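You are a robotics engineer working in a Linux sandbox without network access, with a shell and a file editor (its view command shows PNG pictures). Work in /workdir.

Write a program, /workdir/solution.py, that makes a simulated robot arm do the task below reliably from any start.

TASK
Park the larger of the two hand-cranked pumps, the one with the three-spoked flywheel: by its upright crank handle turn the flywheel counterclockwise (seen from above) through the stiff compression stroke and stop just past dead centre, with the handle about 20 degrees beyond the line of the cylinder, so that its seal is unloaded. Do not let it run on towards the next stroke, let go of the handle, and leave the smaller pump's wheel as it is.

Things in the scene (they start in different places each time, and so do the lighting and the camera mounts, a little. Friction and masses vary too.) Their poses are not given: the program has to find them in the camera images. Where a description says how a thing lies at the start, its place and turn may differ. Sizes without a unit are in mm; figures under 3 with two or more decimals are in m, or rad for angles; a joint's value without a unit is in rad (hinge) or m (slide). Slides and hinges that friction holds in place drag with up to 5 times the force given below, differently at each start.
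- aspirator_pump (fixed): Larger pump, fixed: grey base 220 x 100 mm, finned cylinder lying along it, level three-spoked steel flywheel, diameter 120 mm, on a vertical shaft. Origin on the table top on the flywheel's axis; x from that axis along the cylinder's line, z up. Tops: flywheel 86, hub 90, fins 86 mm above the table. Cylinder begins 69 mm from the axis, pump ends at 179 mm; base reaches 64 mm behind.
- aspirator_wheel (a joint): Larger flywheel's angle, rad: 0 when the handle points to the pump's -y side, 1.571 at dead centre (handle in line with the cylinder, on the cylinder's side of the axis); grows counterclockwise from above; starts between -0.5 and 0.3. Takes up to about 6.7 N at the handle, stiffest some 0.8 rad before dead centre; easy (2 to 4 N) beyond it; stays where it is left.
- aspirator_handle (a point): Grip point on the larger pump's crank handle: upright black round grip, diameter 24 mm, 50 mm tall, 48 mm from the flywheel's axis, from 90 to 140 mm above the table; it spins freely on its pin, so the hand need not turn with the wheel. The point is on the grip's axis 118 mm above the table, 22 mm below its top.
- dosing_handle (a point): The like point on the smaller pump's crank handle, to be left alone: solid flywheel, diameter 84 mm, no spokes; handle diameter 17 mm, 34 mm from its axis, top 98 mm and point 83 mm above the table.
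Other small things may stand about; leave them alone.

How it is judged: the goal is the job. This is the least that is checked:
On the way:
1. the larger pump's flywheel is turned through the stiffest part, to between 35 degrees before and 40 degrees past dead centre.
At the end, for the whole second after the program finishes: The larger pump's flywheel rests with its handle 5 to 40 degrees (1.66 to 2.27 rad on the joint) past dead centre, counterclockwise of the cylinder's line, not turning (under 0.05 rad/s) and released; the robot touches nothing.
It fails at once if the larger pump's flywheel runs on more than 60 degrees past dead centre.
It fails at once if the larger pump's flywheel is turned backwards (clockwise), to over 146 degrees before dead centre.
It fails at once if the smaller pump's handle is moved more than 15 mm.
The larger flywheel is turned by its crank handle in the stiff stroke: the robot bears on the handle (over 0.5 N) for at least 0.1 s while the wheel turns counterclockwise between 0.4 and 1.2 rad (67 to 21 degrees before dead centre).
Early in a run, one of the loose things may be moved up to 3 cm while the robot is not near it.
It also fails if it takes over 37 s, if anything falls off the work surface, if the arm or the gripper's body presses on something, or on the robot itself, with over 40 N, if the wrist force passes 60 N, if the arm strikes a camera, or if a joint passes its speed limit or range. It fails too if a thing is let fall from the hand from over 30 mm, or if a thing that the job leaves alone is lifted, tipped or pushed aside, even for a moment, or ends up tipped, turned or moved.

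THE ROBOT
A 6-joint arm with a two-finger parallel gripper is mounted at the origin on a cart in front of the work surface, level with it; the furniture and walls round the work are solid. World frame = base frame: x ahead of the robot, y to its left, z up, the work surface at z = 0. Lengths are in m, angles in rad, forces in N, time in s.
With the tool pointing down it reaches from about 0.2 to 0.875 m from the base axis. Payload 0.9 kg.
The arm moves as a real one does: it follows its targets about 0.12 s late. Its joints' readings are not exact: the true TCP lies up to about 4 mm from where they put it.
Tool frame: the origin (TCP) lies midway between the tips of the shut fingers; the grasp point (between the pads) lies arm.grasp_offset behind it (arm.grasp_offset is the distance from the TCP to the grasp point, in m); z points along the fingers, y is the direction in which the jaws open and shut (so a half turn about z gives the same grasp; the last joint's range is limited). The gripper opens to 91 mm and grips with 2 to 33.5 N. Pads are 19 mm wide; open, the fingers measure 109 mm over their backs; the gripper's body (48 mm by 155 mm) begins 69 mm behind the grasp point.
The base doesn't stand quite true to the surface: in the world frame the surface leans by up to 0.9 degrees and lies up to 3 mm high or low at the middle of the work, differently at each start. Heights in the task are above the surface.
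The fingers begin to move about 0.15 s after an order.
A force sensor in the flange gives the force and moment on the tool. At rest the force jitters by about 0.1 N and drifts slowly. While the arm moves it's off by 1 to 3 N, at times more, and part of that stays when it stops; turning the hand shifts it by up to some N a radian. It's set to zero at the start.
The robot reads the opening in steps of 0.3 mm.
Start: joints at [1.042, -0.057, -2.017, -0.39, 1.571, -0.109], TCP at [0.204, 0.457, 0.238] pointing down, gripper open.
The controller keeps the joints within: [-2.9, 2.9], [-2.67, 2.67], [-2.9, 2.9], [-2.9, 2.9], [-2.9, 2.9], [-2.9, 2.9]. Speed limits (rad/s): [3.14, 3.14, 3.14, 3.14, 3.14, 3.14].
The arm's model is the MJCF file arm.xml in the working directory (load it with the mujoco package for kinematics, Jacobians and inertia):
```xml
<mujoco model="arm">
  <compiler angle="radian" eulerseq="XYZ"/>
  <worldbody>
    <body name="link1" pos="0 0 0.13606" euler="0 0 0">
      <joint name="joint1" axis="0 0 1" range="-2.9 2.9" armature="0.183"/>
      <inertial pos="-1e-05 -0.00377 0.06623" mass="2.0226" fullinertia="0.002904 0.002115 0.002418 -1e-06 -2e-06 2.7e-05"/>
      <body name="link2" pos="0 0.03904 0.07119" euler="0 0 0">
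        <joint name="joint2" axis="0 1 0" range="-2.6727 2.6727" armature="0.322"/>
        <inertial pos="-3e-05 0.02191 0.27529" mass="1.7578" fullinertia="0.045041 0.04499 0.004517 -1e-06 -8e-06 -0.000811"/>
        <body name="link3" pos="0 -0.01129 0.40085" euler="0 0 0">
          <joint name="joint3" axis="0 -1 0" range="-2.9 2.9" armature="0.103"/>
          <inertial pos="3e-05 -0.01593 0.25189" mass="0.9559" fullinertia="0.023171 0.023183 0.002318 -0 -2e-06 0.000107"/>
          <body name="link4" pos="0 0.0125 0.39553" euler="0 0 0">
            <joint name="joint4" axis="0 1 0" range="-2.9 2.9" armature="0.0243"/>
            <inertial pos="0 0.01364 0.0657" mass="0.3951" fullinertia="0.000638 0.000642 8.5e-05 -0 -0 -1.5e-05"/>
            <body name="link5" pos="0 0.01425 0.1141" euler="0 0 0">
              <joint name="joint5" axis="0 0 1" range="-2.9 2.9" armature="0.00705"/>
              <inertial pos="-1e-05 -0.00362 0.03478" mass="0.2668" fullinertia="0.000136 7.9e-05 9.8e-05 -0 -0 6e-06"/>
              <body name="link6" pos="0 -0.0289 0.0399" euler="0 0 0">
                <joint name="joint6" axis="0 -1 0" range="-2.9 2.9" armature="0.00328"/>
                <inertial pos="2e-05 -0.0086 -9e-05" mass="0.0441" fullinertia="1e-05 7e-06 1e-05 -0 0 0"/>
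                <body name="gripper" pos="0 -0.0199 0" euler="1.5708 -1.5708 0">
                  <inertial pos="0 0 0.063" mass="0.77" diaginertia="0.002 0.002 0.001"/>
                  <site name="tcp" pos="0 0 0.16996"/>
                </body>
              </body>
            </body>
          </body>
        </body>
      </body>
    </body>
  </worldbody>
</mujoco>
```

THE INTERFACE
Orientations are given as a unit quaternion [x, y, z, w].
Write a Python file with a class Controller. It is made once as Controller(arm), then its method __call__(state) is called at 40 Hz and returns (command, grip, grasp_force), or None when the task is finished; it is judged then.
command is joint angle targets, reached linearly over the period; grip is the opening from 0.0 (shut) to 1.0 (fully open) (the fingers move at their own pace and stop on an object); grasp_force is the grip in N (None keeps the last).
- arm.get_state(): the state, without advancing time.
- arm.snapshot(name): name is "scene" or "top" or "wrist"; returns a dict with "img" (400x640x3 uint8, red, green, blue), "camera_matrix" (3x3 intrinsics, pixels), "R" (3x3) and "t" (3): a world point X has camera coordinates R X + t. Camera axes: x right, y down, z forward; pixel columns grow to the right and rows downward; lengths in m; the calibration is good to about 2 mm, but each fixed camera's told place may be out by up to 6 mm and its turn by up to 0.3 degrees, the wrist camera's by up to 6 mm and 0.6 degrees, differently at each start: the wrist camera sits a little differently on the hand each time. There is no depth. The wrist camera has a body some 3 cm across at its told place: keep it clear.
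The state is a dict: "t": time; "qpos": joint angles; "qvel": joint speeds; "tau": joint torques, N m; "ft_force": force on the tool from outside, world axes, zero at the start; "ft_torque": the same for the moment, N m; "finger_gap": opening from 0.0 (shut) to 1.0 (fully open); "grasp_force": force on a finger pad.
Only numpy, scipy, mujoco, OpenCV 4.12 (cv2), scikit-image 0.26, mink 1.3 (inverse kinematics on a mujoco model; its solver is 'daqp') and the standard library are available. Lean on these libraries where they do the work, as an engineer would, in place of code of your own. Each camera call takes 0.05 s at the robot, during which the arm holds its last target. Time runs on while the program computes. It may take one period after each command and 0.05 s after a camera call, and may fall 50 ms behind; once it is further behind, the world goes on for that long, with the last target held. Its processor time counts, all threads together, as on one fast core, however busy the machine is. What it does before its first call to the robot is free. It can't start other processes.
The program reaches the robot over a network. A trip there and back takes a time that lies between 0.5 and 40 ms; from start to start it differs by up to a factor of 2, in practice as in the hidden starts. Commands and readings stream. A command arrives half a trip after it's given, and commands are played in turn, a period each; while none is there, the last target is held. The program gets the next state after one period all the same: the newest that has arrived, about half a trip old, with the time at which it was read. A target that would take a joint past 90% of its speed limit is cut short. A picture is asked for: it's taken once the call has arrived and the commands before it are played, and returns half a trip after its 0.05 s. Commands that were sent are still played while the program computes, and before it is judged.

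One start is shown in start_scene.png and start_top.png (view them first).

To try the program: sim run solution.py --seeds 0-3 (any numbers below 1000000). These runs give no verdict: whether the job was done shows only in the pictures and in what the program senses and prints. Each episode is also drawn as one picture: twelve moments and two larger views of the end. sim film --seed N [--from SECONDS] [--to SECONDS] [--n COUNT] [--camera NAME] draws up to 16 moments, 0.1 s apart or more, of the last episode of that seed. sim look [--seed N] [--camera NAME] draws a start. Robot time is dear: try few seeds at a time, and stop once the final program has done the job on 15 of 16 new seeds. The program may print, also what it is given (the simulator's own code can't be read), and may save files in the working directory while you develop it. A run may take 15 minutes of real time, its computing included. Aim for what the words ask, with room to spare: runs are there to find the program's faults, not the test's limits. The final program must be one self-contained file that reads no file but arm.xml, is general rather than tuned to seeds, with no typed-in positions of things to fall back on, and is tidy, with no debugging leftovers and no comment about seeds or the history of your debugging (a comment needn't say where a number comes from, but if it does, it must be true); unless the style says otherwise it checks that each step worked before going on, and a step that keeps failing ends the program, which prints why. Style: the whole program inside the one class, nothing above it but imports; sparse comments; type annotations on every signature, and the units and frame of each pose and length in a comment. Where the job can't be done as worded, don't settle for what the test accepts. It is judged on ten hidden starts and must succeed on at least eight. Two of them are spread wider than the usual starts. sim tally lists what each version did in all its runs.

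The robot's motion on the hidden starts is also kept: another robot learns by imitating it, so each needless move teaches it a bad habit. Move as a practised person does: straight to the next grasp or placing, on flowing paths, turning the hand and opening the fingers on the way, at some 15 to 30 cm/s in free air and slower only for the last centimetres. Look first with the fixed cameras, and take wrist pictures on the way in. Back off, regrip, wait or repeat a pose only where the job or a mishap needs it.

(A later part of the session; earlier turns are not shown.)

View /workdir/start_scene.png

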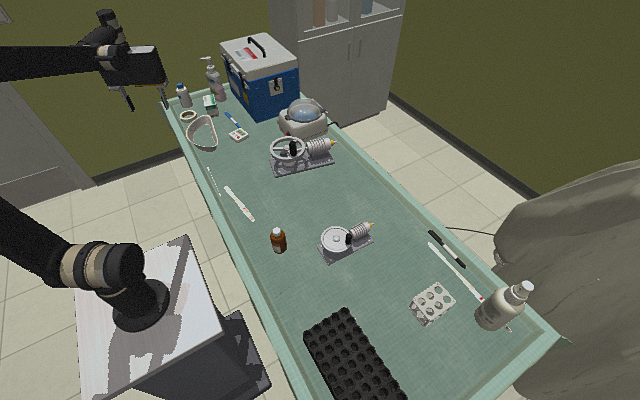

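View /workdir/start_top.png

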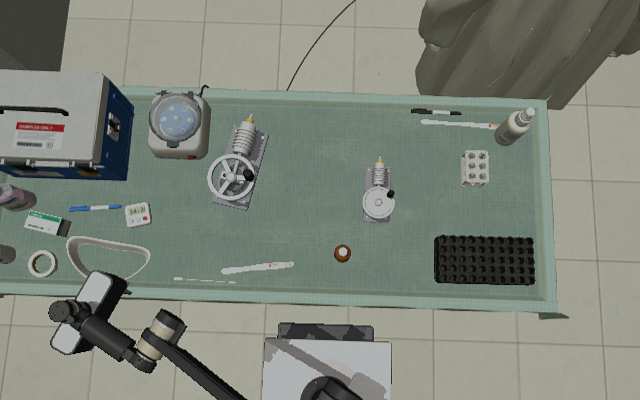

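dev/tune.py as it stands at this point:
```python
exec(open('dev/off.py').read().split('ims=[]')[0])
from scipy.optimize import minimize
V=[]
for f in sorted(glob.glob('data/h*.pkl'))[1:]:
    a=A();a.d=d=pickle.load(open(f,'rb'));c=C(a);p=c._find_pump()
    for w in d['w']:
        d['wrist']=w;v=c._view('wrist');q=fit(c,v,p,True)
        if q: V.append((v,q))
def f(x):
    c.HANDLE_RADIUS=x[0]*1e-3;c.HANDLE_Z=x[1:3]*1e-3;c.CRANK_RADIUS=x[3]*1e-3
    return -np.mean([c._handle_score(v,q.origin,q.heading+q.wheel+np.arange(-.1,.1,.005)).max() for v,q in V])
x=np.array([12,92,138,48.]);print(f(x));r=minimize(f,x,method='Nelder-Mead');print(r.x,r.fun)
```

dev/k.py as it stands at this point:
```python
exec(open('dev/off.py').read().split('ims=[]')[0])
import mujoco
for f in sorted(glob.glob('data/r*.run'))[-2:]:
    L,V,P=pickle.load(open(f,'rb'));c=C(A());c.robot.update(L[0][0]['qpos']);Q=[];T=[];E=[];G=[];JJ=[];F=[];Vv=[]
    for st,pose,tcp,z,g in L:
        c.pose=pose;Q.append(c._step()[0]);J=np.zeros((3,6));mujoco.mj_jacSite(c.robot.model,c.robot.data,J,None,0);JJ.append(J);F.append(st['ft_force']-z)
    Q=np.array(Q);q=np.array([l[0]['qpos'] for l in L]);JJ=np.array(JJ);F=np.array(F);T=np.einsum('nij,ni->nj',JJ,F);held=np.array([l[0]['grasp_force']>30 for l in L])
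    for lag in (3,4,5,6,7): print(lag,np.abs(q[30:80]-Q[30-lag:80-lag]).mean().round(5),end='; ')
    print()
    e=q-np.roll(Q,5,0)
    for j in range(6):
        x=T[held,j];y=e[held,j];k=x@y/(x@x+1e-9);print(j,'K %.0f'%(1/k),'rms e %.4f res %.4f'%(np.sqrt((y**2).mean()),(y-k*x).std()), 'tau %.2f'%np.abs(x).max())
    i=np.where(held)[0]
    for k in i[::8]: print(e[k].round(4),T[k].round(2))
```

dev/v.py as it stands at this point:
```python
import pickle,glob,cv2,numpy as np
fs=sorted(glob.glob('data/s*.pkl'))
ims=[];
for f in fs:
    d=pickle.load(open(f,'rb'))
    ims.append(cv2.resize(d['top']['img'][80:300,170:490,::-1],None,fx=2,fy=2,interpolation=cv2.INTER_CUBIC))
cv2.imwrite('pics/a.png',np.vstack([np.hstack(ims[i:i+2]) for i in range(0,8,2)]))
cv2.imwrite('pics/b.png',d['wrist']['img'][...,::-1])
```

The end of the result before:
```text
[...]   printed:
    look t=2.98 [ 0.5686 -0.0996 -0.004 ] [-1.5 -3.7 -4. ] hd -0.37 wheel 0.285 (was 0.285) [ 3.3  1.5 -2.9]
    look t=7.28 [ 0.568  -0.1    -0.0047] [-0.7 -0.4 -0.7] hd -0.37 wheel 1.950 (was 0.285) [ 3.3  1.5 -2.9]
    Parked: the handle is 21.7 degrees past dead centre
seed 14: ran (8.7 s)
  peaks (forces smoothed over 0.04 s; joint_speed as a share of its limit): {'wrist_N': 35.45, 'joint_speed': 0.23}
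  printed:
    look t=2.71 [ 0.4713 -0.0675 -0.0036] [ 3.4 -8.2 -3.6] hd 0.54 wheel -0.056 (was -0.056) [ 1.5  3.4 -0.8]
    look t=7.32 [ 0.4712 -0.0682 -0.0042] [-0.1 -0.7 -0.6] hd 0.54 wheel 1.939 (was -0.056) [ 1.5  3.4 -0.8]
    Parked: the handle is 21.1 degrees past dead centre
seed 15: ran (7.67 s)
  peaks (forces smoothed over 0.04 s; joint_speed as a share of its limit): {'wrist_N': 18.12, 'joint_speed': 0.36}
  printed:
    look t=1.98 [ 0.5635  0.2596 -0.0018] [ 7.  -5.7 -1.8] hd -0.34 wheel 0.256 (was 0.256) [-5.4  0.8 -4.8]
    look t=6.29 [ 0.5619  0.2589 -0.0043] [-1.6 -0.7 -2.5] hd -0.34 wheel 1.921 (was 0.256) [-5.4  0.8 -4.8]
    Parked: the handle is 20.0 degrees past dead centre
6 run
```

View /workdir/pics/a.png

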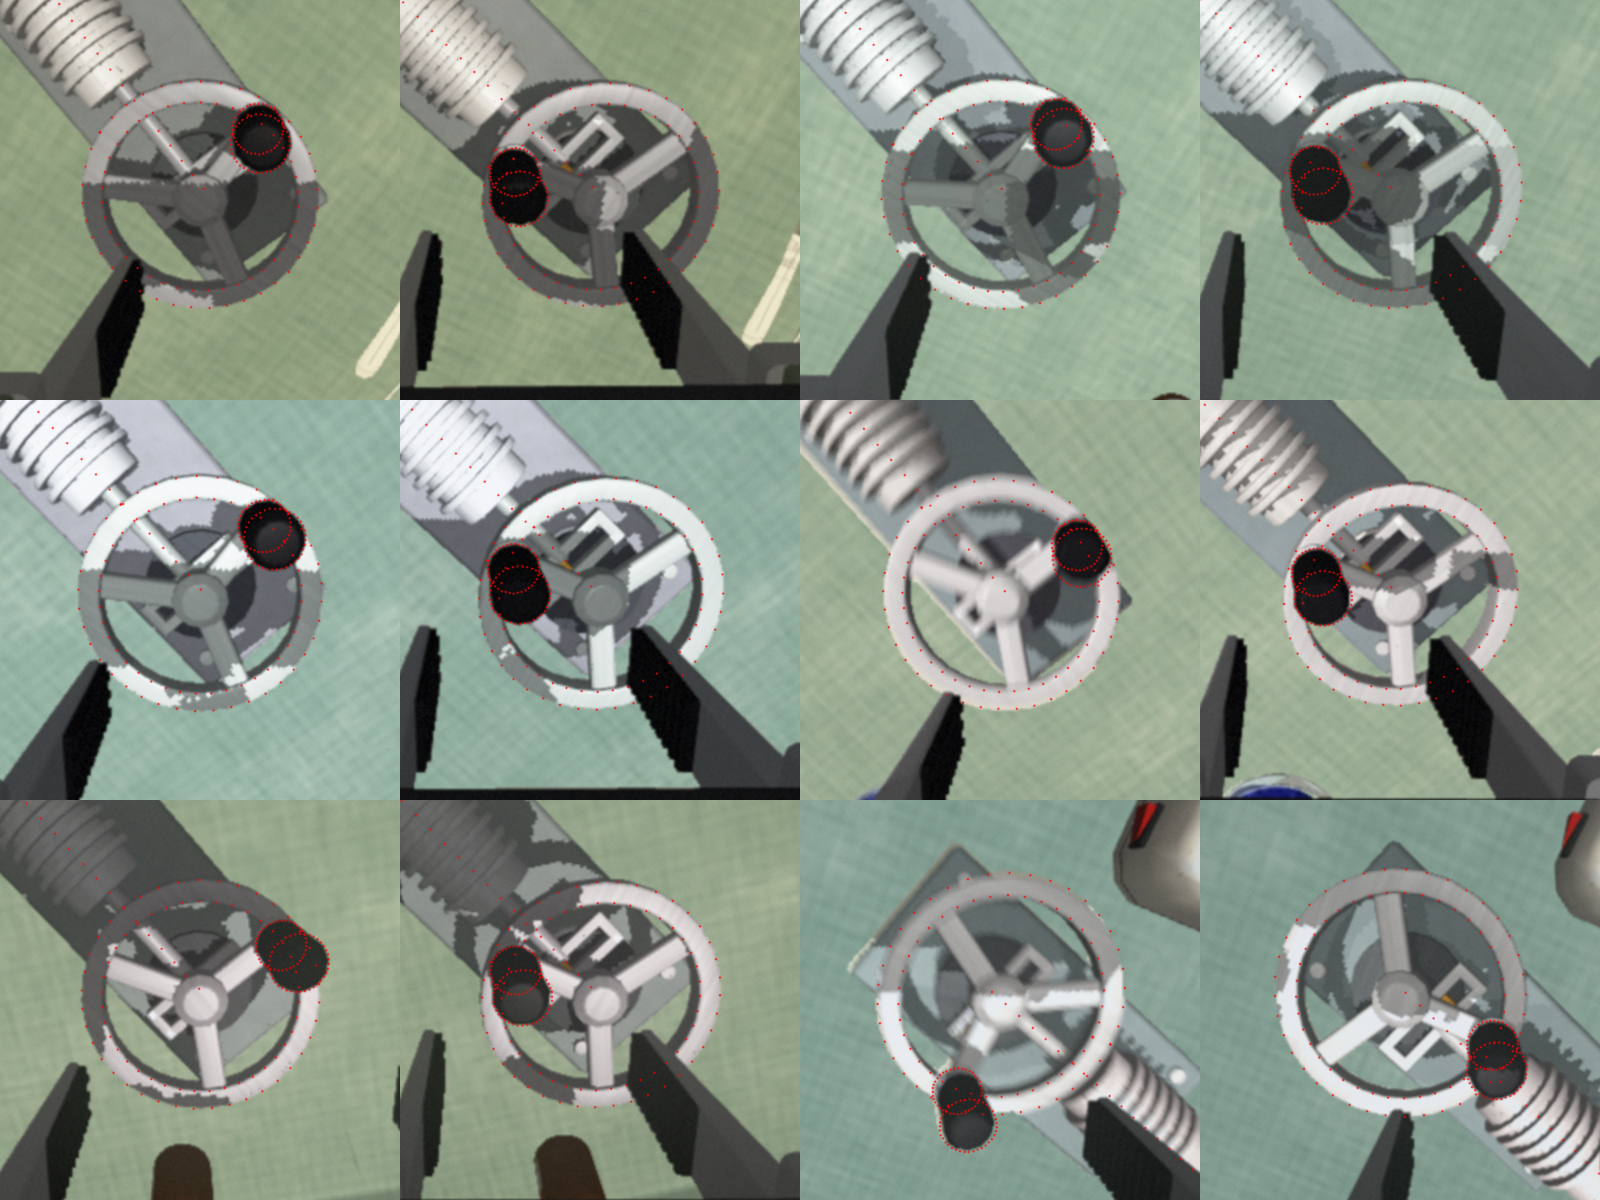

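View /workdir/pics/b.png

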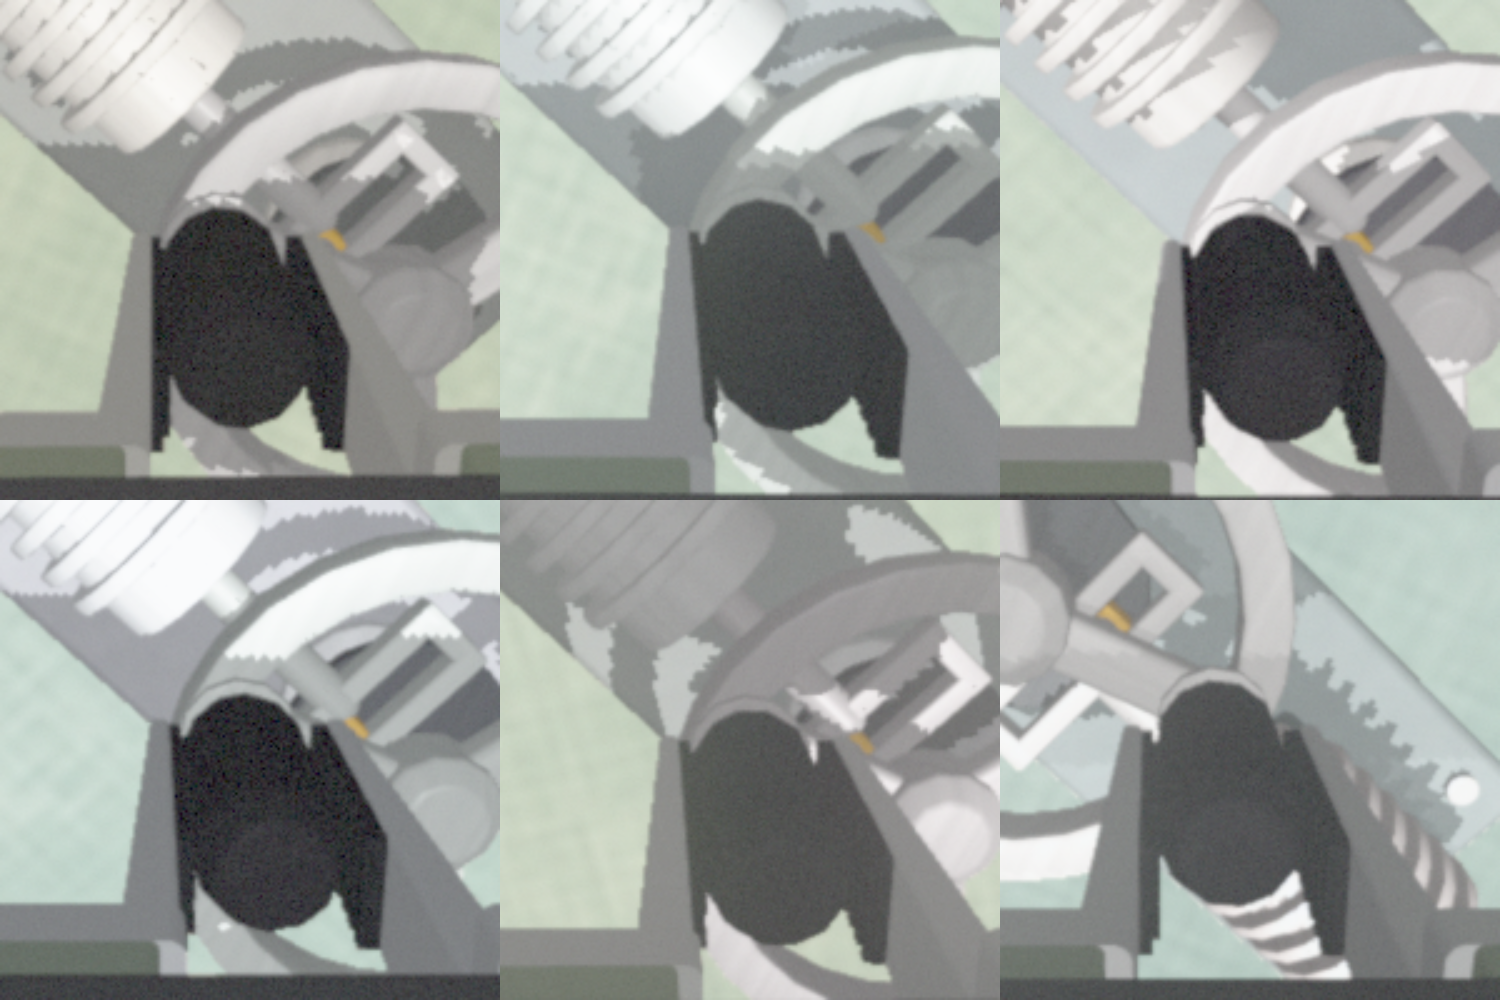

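```bash
cd /workdir; cat > dev/m.py <<'E'
exec(open('dev/off.py').read().split('ims=[]')[0])
for f in sorted(glob.glob('data/r*.run'))[-int(sys.argv[1]):]:
    L,V,P=pickle.load(open(f,'rb'));a=A();c=C(a);out=[]
    for i,o,h,w in P:
        a.d={'x':V[i][2]};out.append(sc(c,c._view('x'),c.Pump(o,h,w)))
    a.d={'top':V[0][2]};p=c._find_pump();v=c._view('top');R=c._rings(v)
    rank=np.argmin([np.linalg.norm(r-p.origin) for r in R]);oth=[(r.round(2)[:2].tolist(),c._cylinder_heading(v,*x)) for r in R if np.linalg.norm(r-p.origin)>.01 and (x:=c._fit_wheel(v,r,.004,False))]
    F=np.array([np.linalg.norm(l[0]['ft_force']-l[3])*(l[0]['grasp_force']>20) for l in L])
    print(f[-12:],P[0][1].round(3),out,'top',sc(c,v,p),'rank',rank,oth,'F %.0f'%F.max(),len(V))
    if F.max()>30:
        o,h=P[0][1:3]
        for k,(st,pose,tcp,z,g) in enumerate(L):
            if st['grasp_force']>20 and k%3==0:
                u=(tcp-o)[:2];r=np.linalg.norm(u);u/=r;F=st['ft_force']-z
                print('%.2f th %.2f r %.1f z %.1f  Fr %.1f Ft %.1f Fz %.1f gap %.1f'%(st['t'],c._wrap(np.arctan2(u[1],u[0])-h+np.pi/2),r*1e3,tcp[2]*1e3,F[:2]@u,u[0]*F[1]-u[1]*F[0],F[2],st['finger_gap']*91))
E
python dev/m.py 8
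```

```text
40214751.run [ 0.489  0.054 -0.003] ['0.78 0.81', '0.76 0.95'] top 0.76 0.91 rank 1 [([0.21, 0.48], None), ([0.62, 0.68], None), ([0.22, 0.57], None), ([0.25, 0.54], None), ([0.34, -0.45], None)] F 20 4
08673817.run [ 0.469 -0.161 -0.003] ['0.68 0.86', '0.61 0.77'] top 0.76 0.97 rank 0 [([0.2, 0.57], None), ([0.23, 0.54], None), ([0.34, -0.44], None), ([0.37, -0.29], None)] F 23 4
47953731.run [ 0.494  0.213 -0.001] ['0.71 0.92', '0.69 0.96'] top 0.66 0.86 rank 1 [([0.21, 0.56], None), ([0.23, 0.61], None), ([0.24, 0.53], None)] F 11 4
00203881.run [ 0.569 -0.1   -0.004] ['0.68 0.88', '0.66 0.81'] top 0.79 0.87 rank 0 [([0.21, 0.57], None)] F 17 4
38566588.run [ 0.585 -0.131 -0.001] ['0.77 0.99', '0.73 0.98'] top 0.84 0.96 rank 0 [([0.23, 0.56], None), ([0.21, 0.48], None), ([0.34, -0.45], None), ([0.34, -0.28], None)] F 17 4
10407319.run [ 0.569  0.128 -0.006] ['0.68 0.83', '0.70 0.97'] top 0.81 0.97 rank 0 [([0.6, 0.67], None), ([0.22, 0.56], None), ([0.33, -0.45], None)] F 15 4
69500496.run [ 0.471 -0.068 -0.004] ['0.66 0.89', '0.68 0.81'] top 0.73 0.95 rank 0 [([0.22, 0.57], None), ([0.21, 0.48], None), ([0.34, -0.28], None), ([0.34, -0.44], None), ([0.69, 0.57], None)] F 38 4
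4.12 th -0.04 r 47.9 z 103.4  Fr 1.2 Ft 0.8 Fz -1.2 gap 23.4
4.19 th -0.04 r 47.9 z 103.4  Fr 0.9 Ft 0.4 Fz -0.4 gap 23.4
4.27 th -0.04 r 47.9 z 103.4  Fr 0.3 Ft 0.3 Fz 0.3 gap 23.4
4.34 th -0.04 r 47.9 z 103.3  Fr -0.1 Ft -0.3 Fz 2.1 gap 23.4
4.42 th -0.04 r 48.0 z 103.3  Fr -4.1 Ft -4.4 Fz 6.5 gap 23.4
4.49 th -0.03 r 48.1 z 103.1  Fr -8.7 Ft -14.0 Fz 14.4 gap 23.4
4.57 th -0.01 r 48.1 z 103.1  Fr -9.5 Ft -19.0 Fz 15.5 gap 23.4
4.64 th 0.05 r 48.0 z 103.2  Fr -7.2 Ft -19.7 Fz 9.4 gap 23.4
4.72 th 0.13 r 48.0 z 103.3  Fr -3.4 Ft -20.0 Fz 3.8 gap 23.4
4.79 th 0.23 r 48.0 z 103.4  Fr -0.9 Ft -20.8 Fz -0.6 gap 23.4
4.87 th 0.33 r 48.0 z 103.4  Fr 1.5 Ft -21.4 Fz -4.7 gap 23.4
4.94 th 0.43 r 48.0 z 103.4  Fr 2.9 Ft -21.4 Fz -6.0 gap 23.4
5.02 th 0.50 r 48.0 z 103.4  Fr 3.9 Ft -22.3 Fz -6.3 gap 23.4
5.09 th 0.58 r 48.0 z 103.4  Fr 8.2 Ft -22.1 Fz -9.0 gap 23.4
5.17 th 0.64 r 47.9 z 103.4  Fr 15.0 Ft -22.5 Fz -12.5 gap 23.4
5.24 th 0.73 r 47.8 z 103.4  Fr 20.7 Ft -24.2 Fz -16.2 gap 23.4
5.32 th 0.86 r 47.9 z 103.4  Fr 20.7 Ft -24.0 Fz -19.1 gap 23.4
5.39 th 1.06 r 48.4 z 103.2  Fr 9.1 Ft -23.5 Fz -4.9 gap 23.4
5.47 th 1.25 r 48.6 z 103.0  Fr 2.7 Ft -22.2 Fz 1.7 gap 23.4
5.54 th 1.39 r 48.8 z 102.9  Fr -0.6 Ft -21.8 Fz 3.7 gap 23.4
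5.62 th 1.52 r 48.9 z 102.9  Fr -2.8 Ft -20.1 Fz 3.5 gap 23.4
5.69 th 1.63 r 49.0 z 102.8  Fr -4.7 Ft -20.5 Fz 5.8 gap 23.4
5.77 th 1.74 r 49.1 z 102.8  Fr -5.2 Ft -19.5 Fz 7.3 gap 23.4
5.84 th 1.82 r 49.1 z 102.7  Fr -7.1 Ft -19.0 Fz 6.7 gap 23.4
5.92 th 1.87 r 49.1 z 102.7  Fr -7.2 Ft -18.3 Fz 6.5 gap 23.4
5.99 th 1.90 r 49.1 z 102.7  Fr -6.6 Ft -18.5 Fz 5.3 gap 23.4
6.14 th 1.92 r 49.1 z 102.8  Fr -5.0 Ft -18.7 Fz 3.7 gap 23.4
6.22 th 1.92 r 49.1 z 102.8  Fr -4.5 Ft -16.1 Fz 3.3 gap 23.4
6.29 th 1.92 r 48.9 z 102.8  Fr -0.3 Ft -5.4 Fz 1.0 gap 23.4
6.37 th 1.91 r 48.9 z 102.8  Fr -0.7 Ft 0.1 Fz 2.9 gap 23.4
6.44 th 1.91 r 48.9 z 102.7  Fr -0.6 Ft 0.1 Fz 3.4 gap 23.4
90490611.run [ 0.563  0.26  -0.002] ['0.61 0.68', '0.71 0.90'] top 0.86 0.83 rank 0 [] F 26 4
```

```bash
cd /workdir; cat > dev/fp.py <<'E'
exec(open('dev/off.py').read().split('ims=[]')[0])
T=[pickle.load(open(f,'rb'))['top'] for f in sorted(glob.glob('data/s*.pkl'))]+[pickle.load(open(f,'rb'))[1][0][2] for f in sorted(glob.glob('data/r*.run'))[4:]]
def yel(c,view,origin,turn):
    yaws = turn - np.arange(-.9,.7, 0.005)
    radii = c.NOZZLE_X + np.linspace(-0.005, 0.005, 5)[:, None, None]
    points = origin + radii * c._level(yaws) + [0, 0, c.NOZZLE_Z]
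    colour = c._sample(view["img"].astype(np.float32), c._project(view, points))
    yellow = (colour[..., :2].min(axis=-1) - colour[..., 2]).mean(axis=0)
    return ((yellow - np.median(yellow)) / np.median(colour)).max()
for t in T:
    a=A();a.d={'top':t};c=C(a);p=c._find_pump();v=c._view('top');o=[]
    for k,r in enumerate(c._rings(v)):
        x=c._fit_wheel(v,r,.004,False)
        if x: o.append(('*' if np.linalg.norm(r-p.origin)<.01 else '')+'%d:%s %.2f'%(k,sc(c,v,c.Pump(x[0],0,x[1])),yel(c,v,*x)))
    print(' | '.join(o))
E
python dev/fp.py
```

```text
*1:0.76 0.91 0.50 | 3:0.47 0.42 0.12 | 4:0.47 0.49 0.04 | 13:0.53 0.61 0.05 | 14:0.45 0.69 0.12 | 22:0.54 0.58 0.00
*0:0.76 0.93 0.34 | 11:0.52 0.58 0.06 | 14:0.47 0.50 0.12
*0:0.76 0.97 0.40 | 1:0.53 0.59 0.10 | 6:0.49 0.60 0.14 | 23:0.58 0.67 0.00 | 24:0.59 0.58 0.01
*0:0.75 0.96 0.53 | 4:0.52 0.59 0.11 | 14:0.47 0.46 0.12 | 19:0.45 0.63 0.06
*0:0.80 0.98 0.64 | 1:0.55 0.61 0.06 | 2:0.49 0.49 0.14 | 6:0.50 0.65 0.16 | 15:0.54 0.55 0.00 | 18:0.55 0.53 0.08 | 21:0.49 0.52 0.02 | 22:0.47 0.67 0.10
*0:0.87 0.95 0.73 | 2:0.55 0.73 0.20 | 8:0.58 0.48 0.00 | 11:0.47 0.48 0.02 | 20:0.50 0.74 0.14 | 22:0.58 0.45 0.14 | 23:0.65 0.73 0.15
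*0:0.85 0.83 0.53 | 1:0.55 0.59 0.04 | 2:0.49 0.43 0.07 | 4:0.52 0.63 0.15
*0:0.83 0.94 0.60 | 3:0.52 0.60 0.05 | 10:0.60 0.56 0.19 | 24:0.48 0.70 0.07
0:0.51 0.56 0.08 | *1:0.66 0.86 0.45 | 11:0.45 0.42 0.01 | 13:0.45 0.59 0.12
*0:0.79 0.87 0.44 | 9:0.45 0.52 0.09
*0:0.84 0.96 0.51 | 2:0.54 0.69 0.07 | 9:0.49 0.51 0.01 | 20:0.60 0.70 0.00 | 22:0.48 0.70 0.05
*0:0.81 0.97 0.43 | 3:0.46 0.49 0.07 | 5:0.53 0.64 0.03 | 20:0.51 0.48 0.00
*0:0.73 0.95 0.49 | 3:0.57 0.56 0.12 | 7:0.51 0.40 0.01 | 13:0.64 0.66 0.02 | 16:0.57 0.70 0.01 | 24:0.48 0.51 0.01
*0:0.86 0.83 0.58
```

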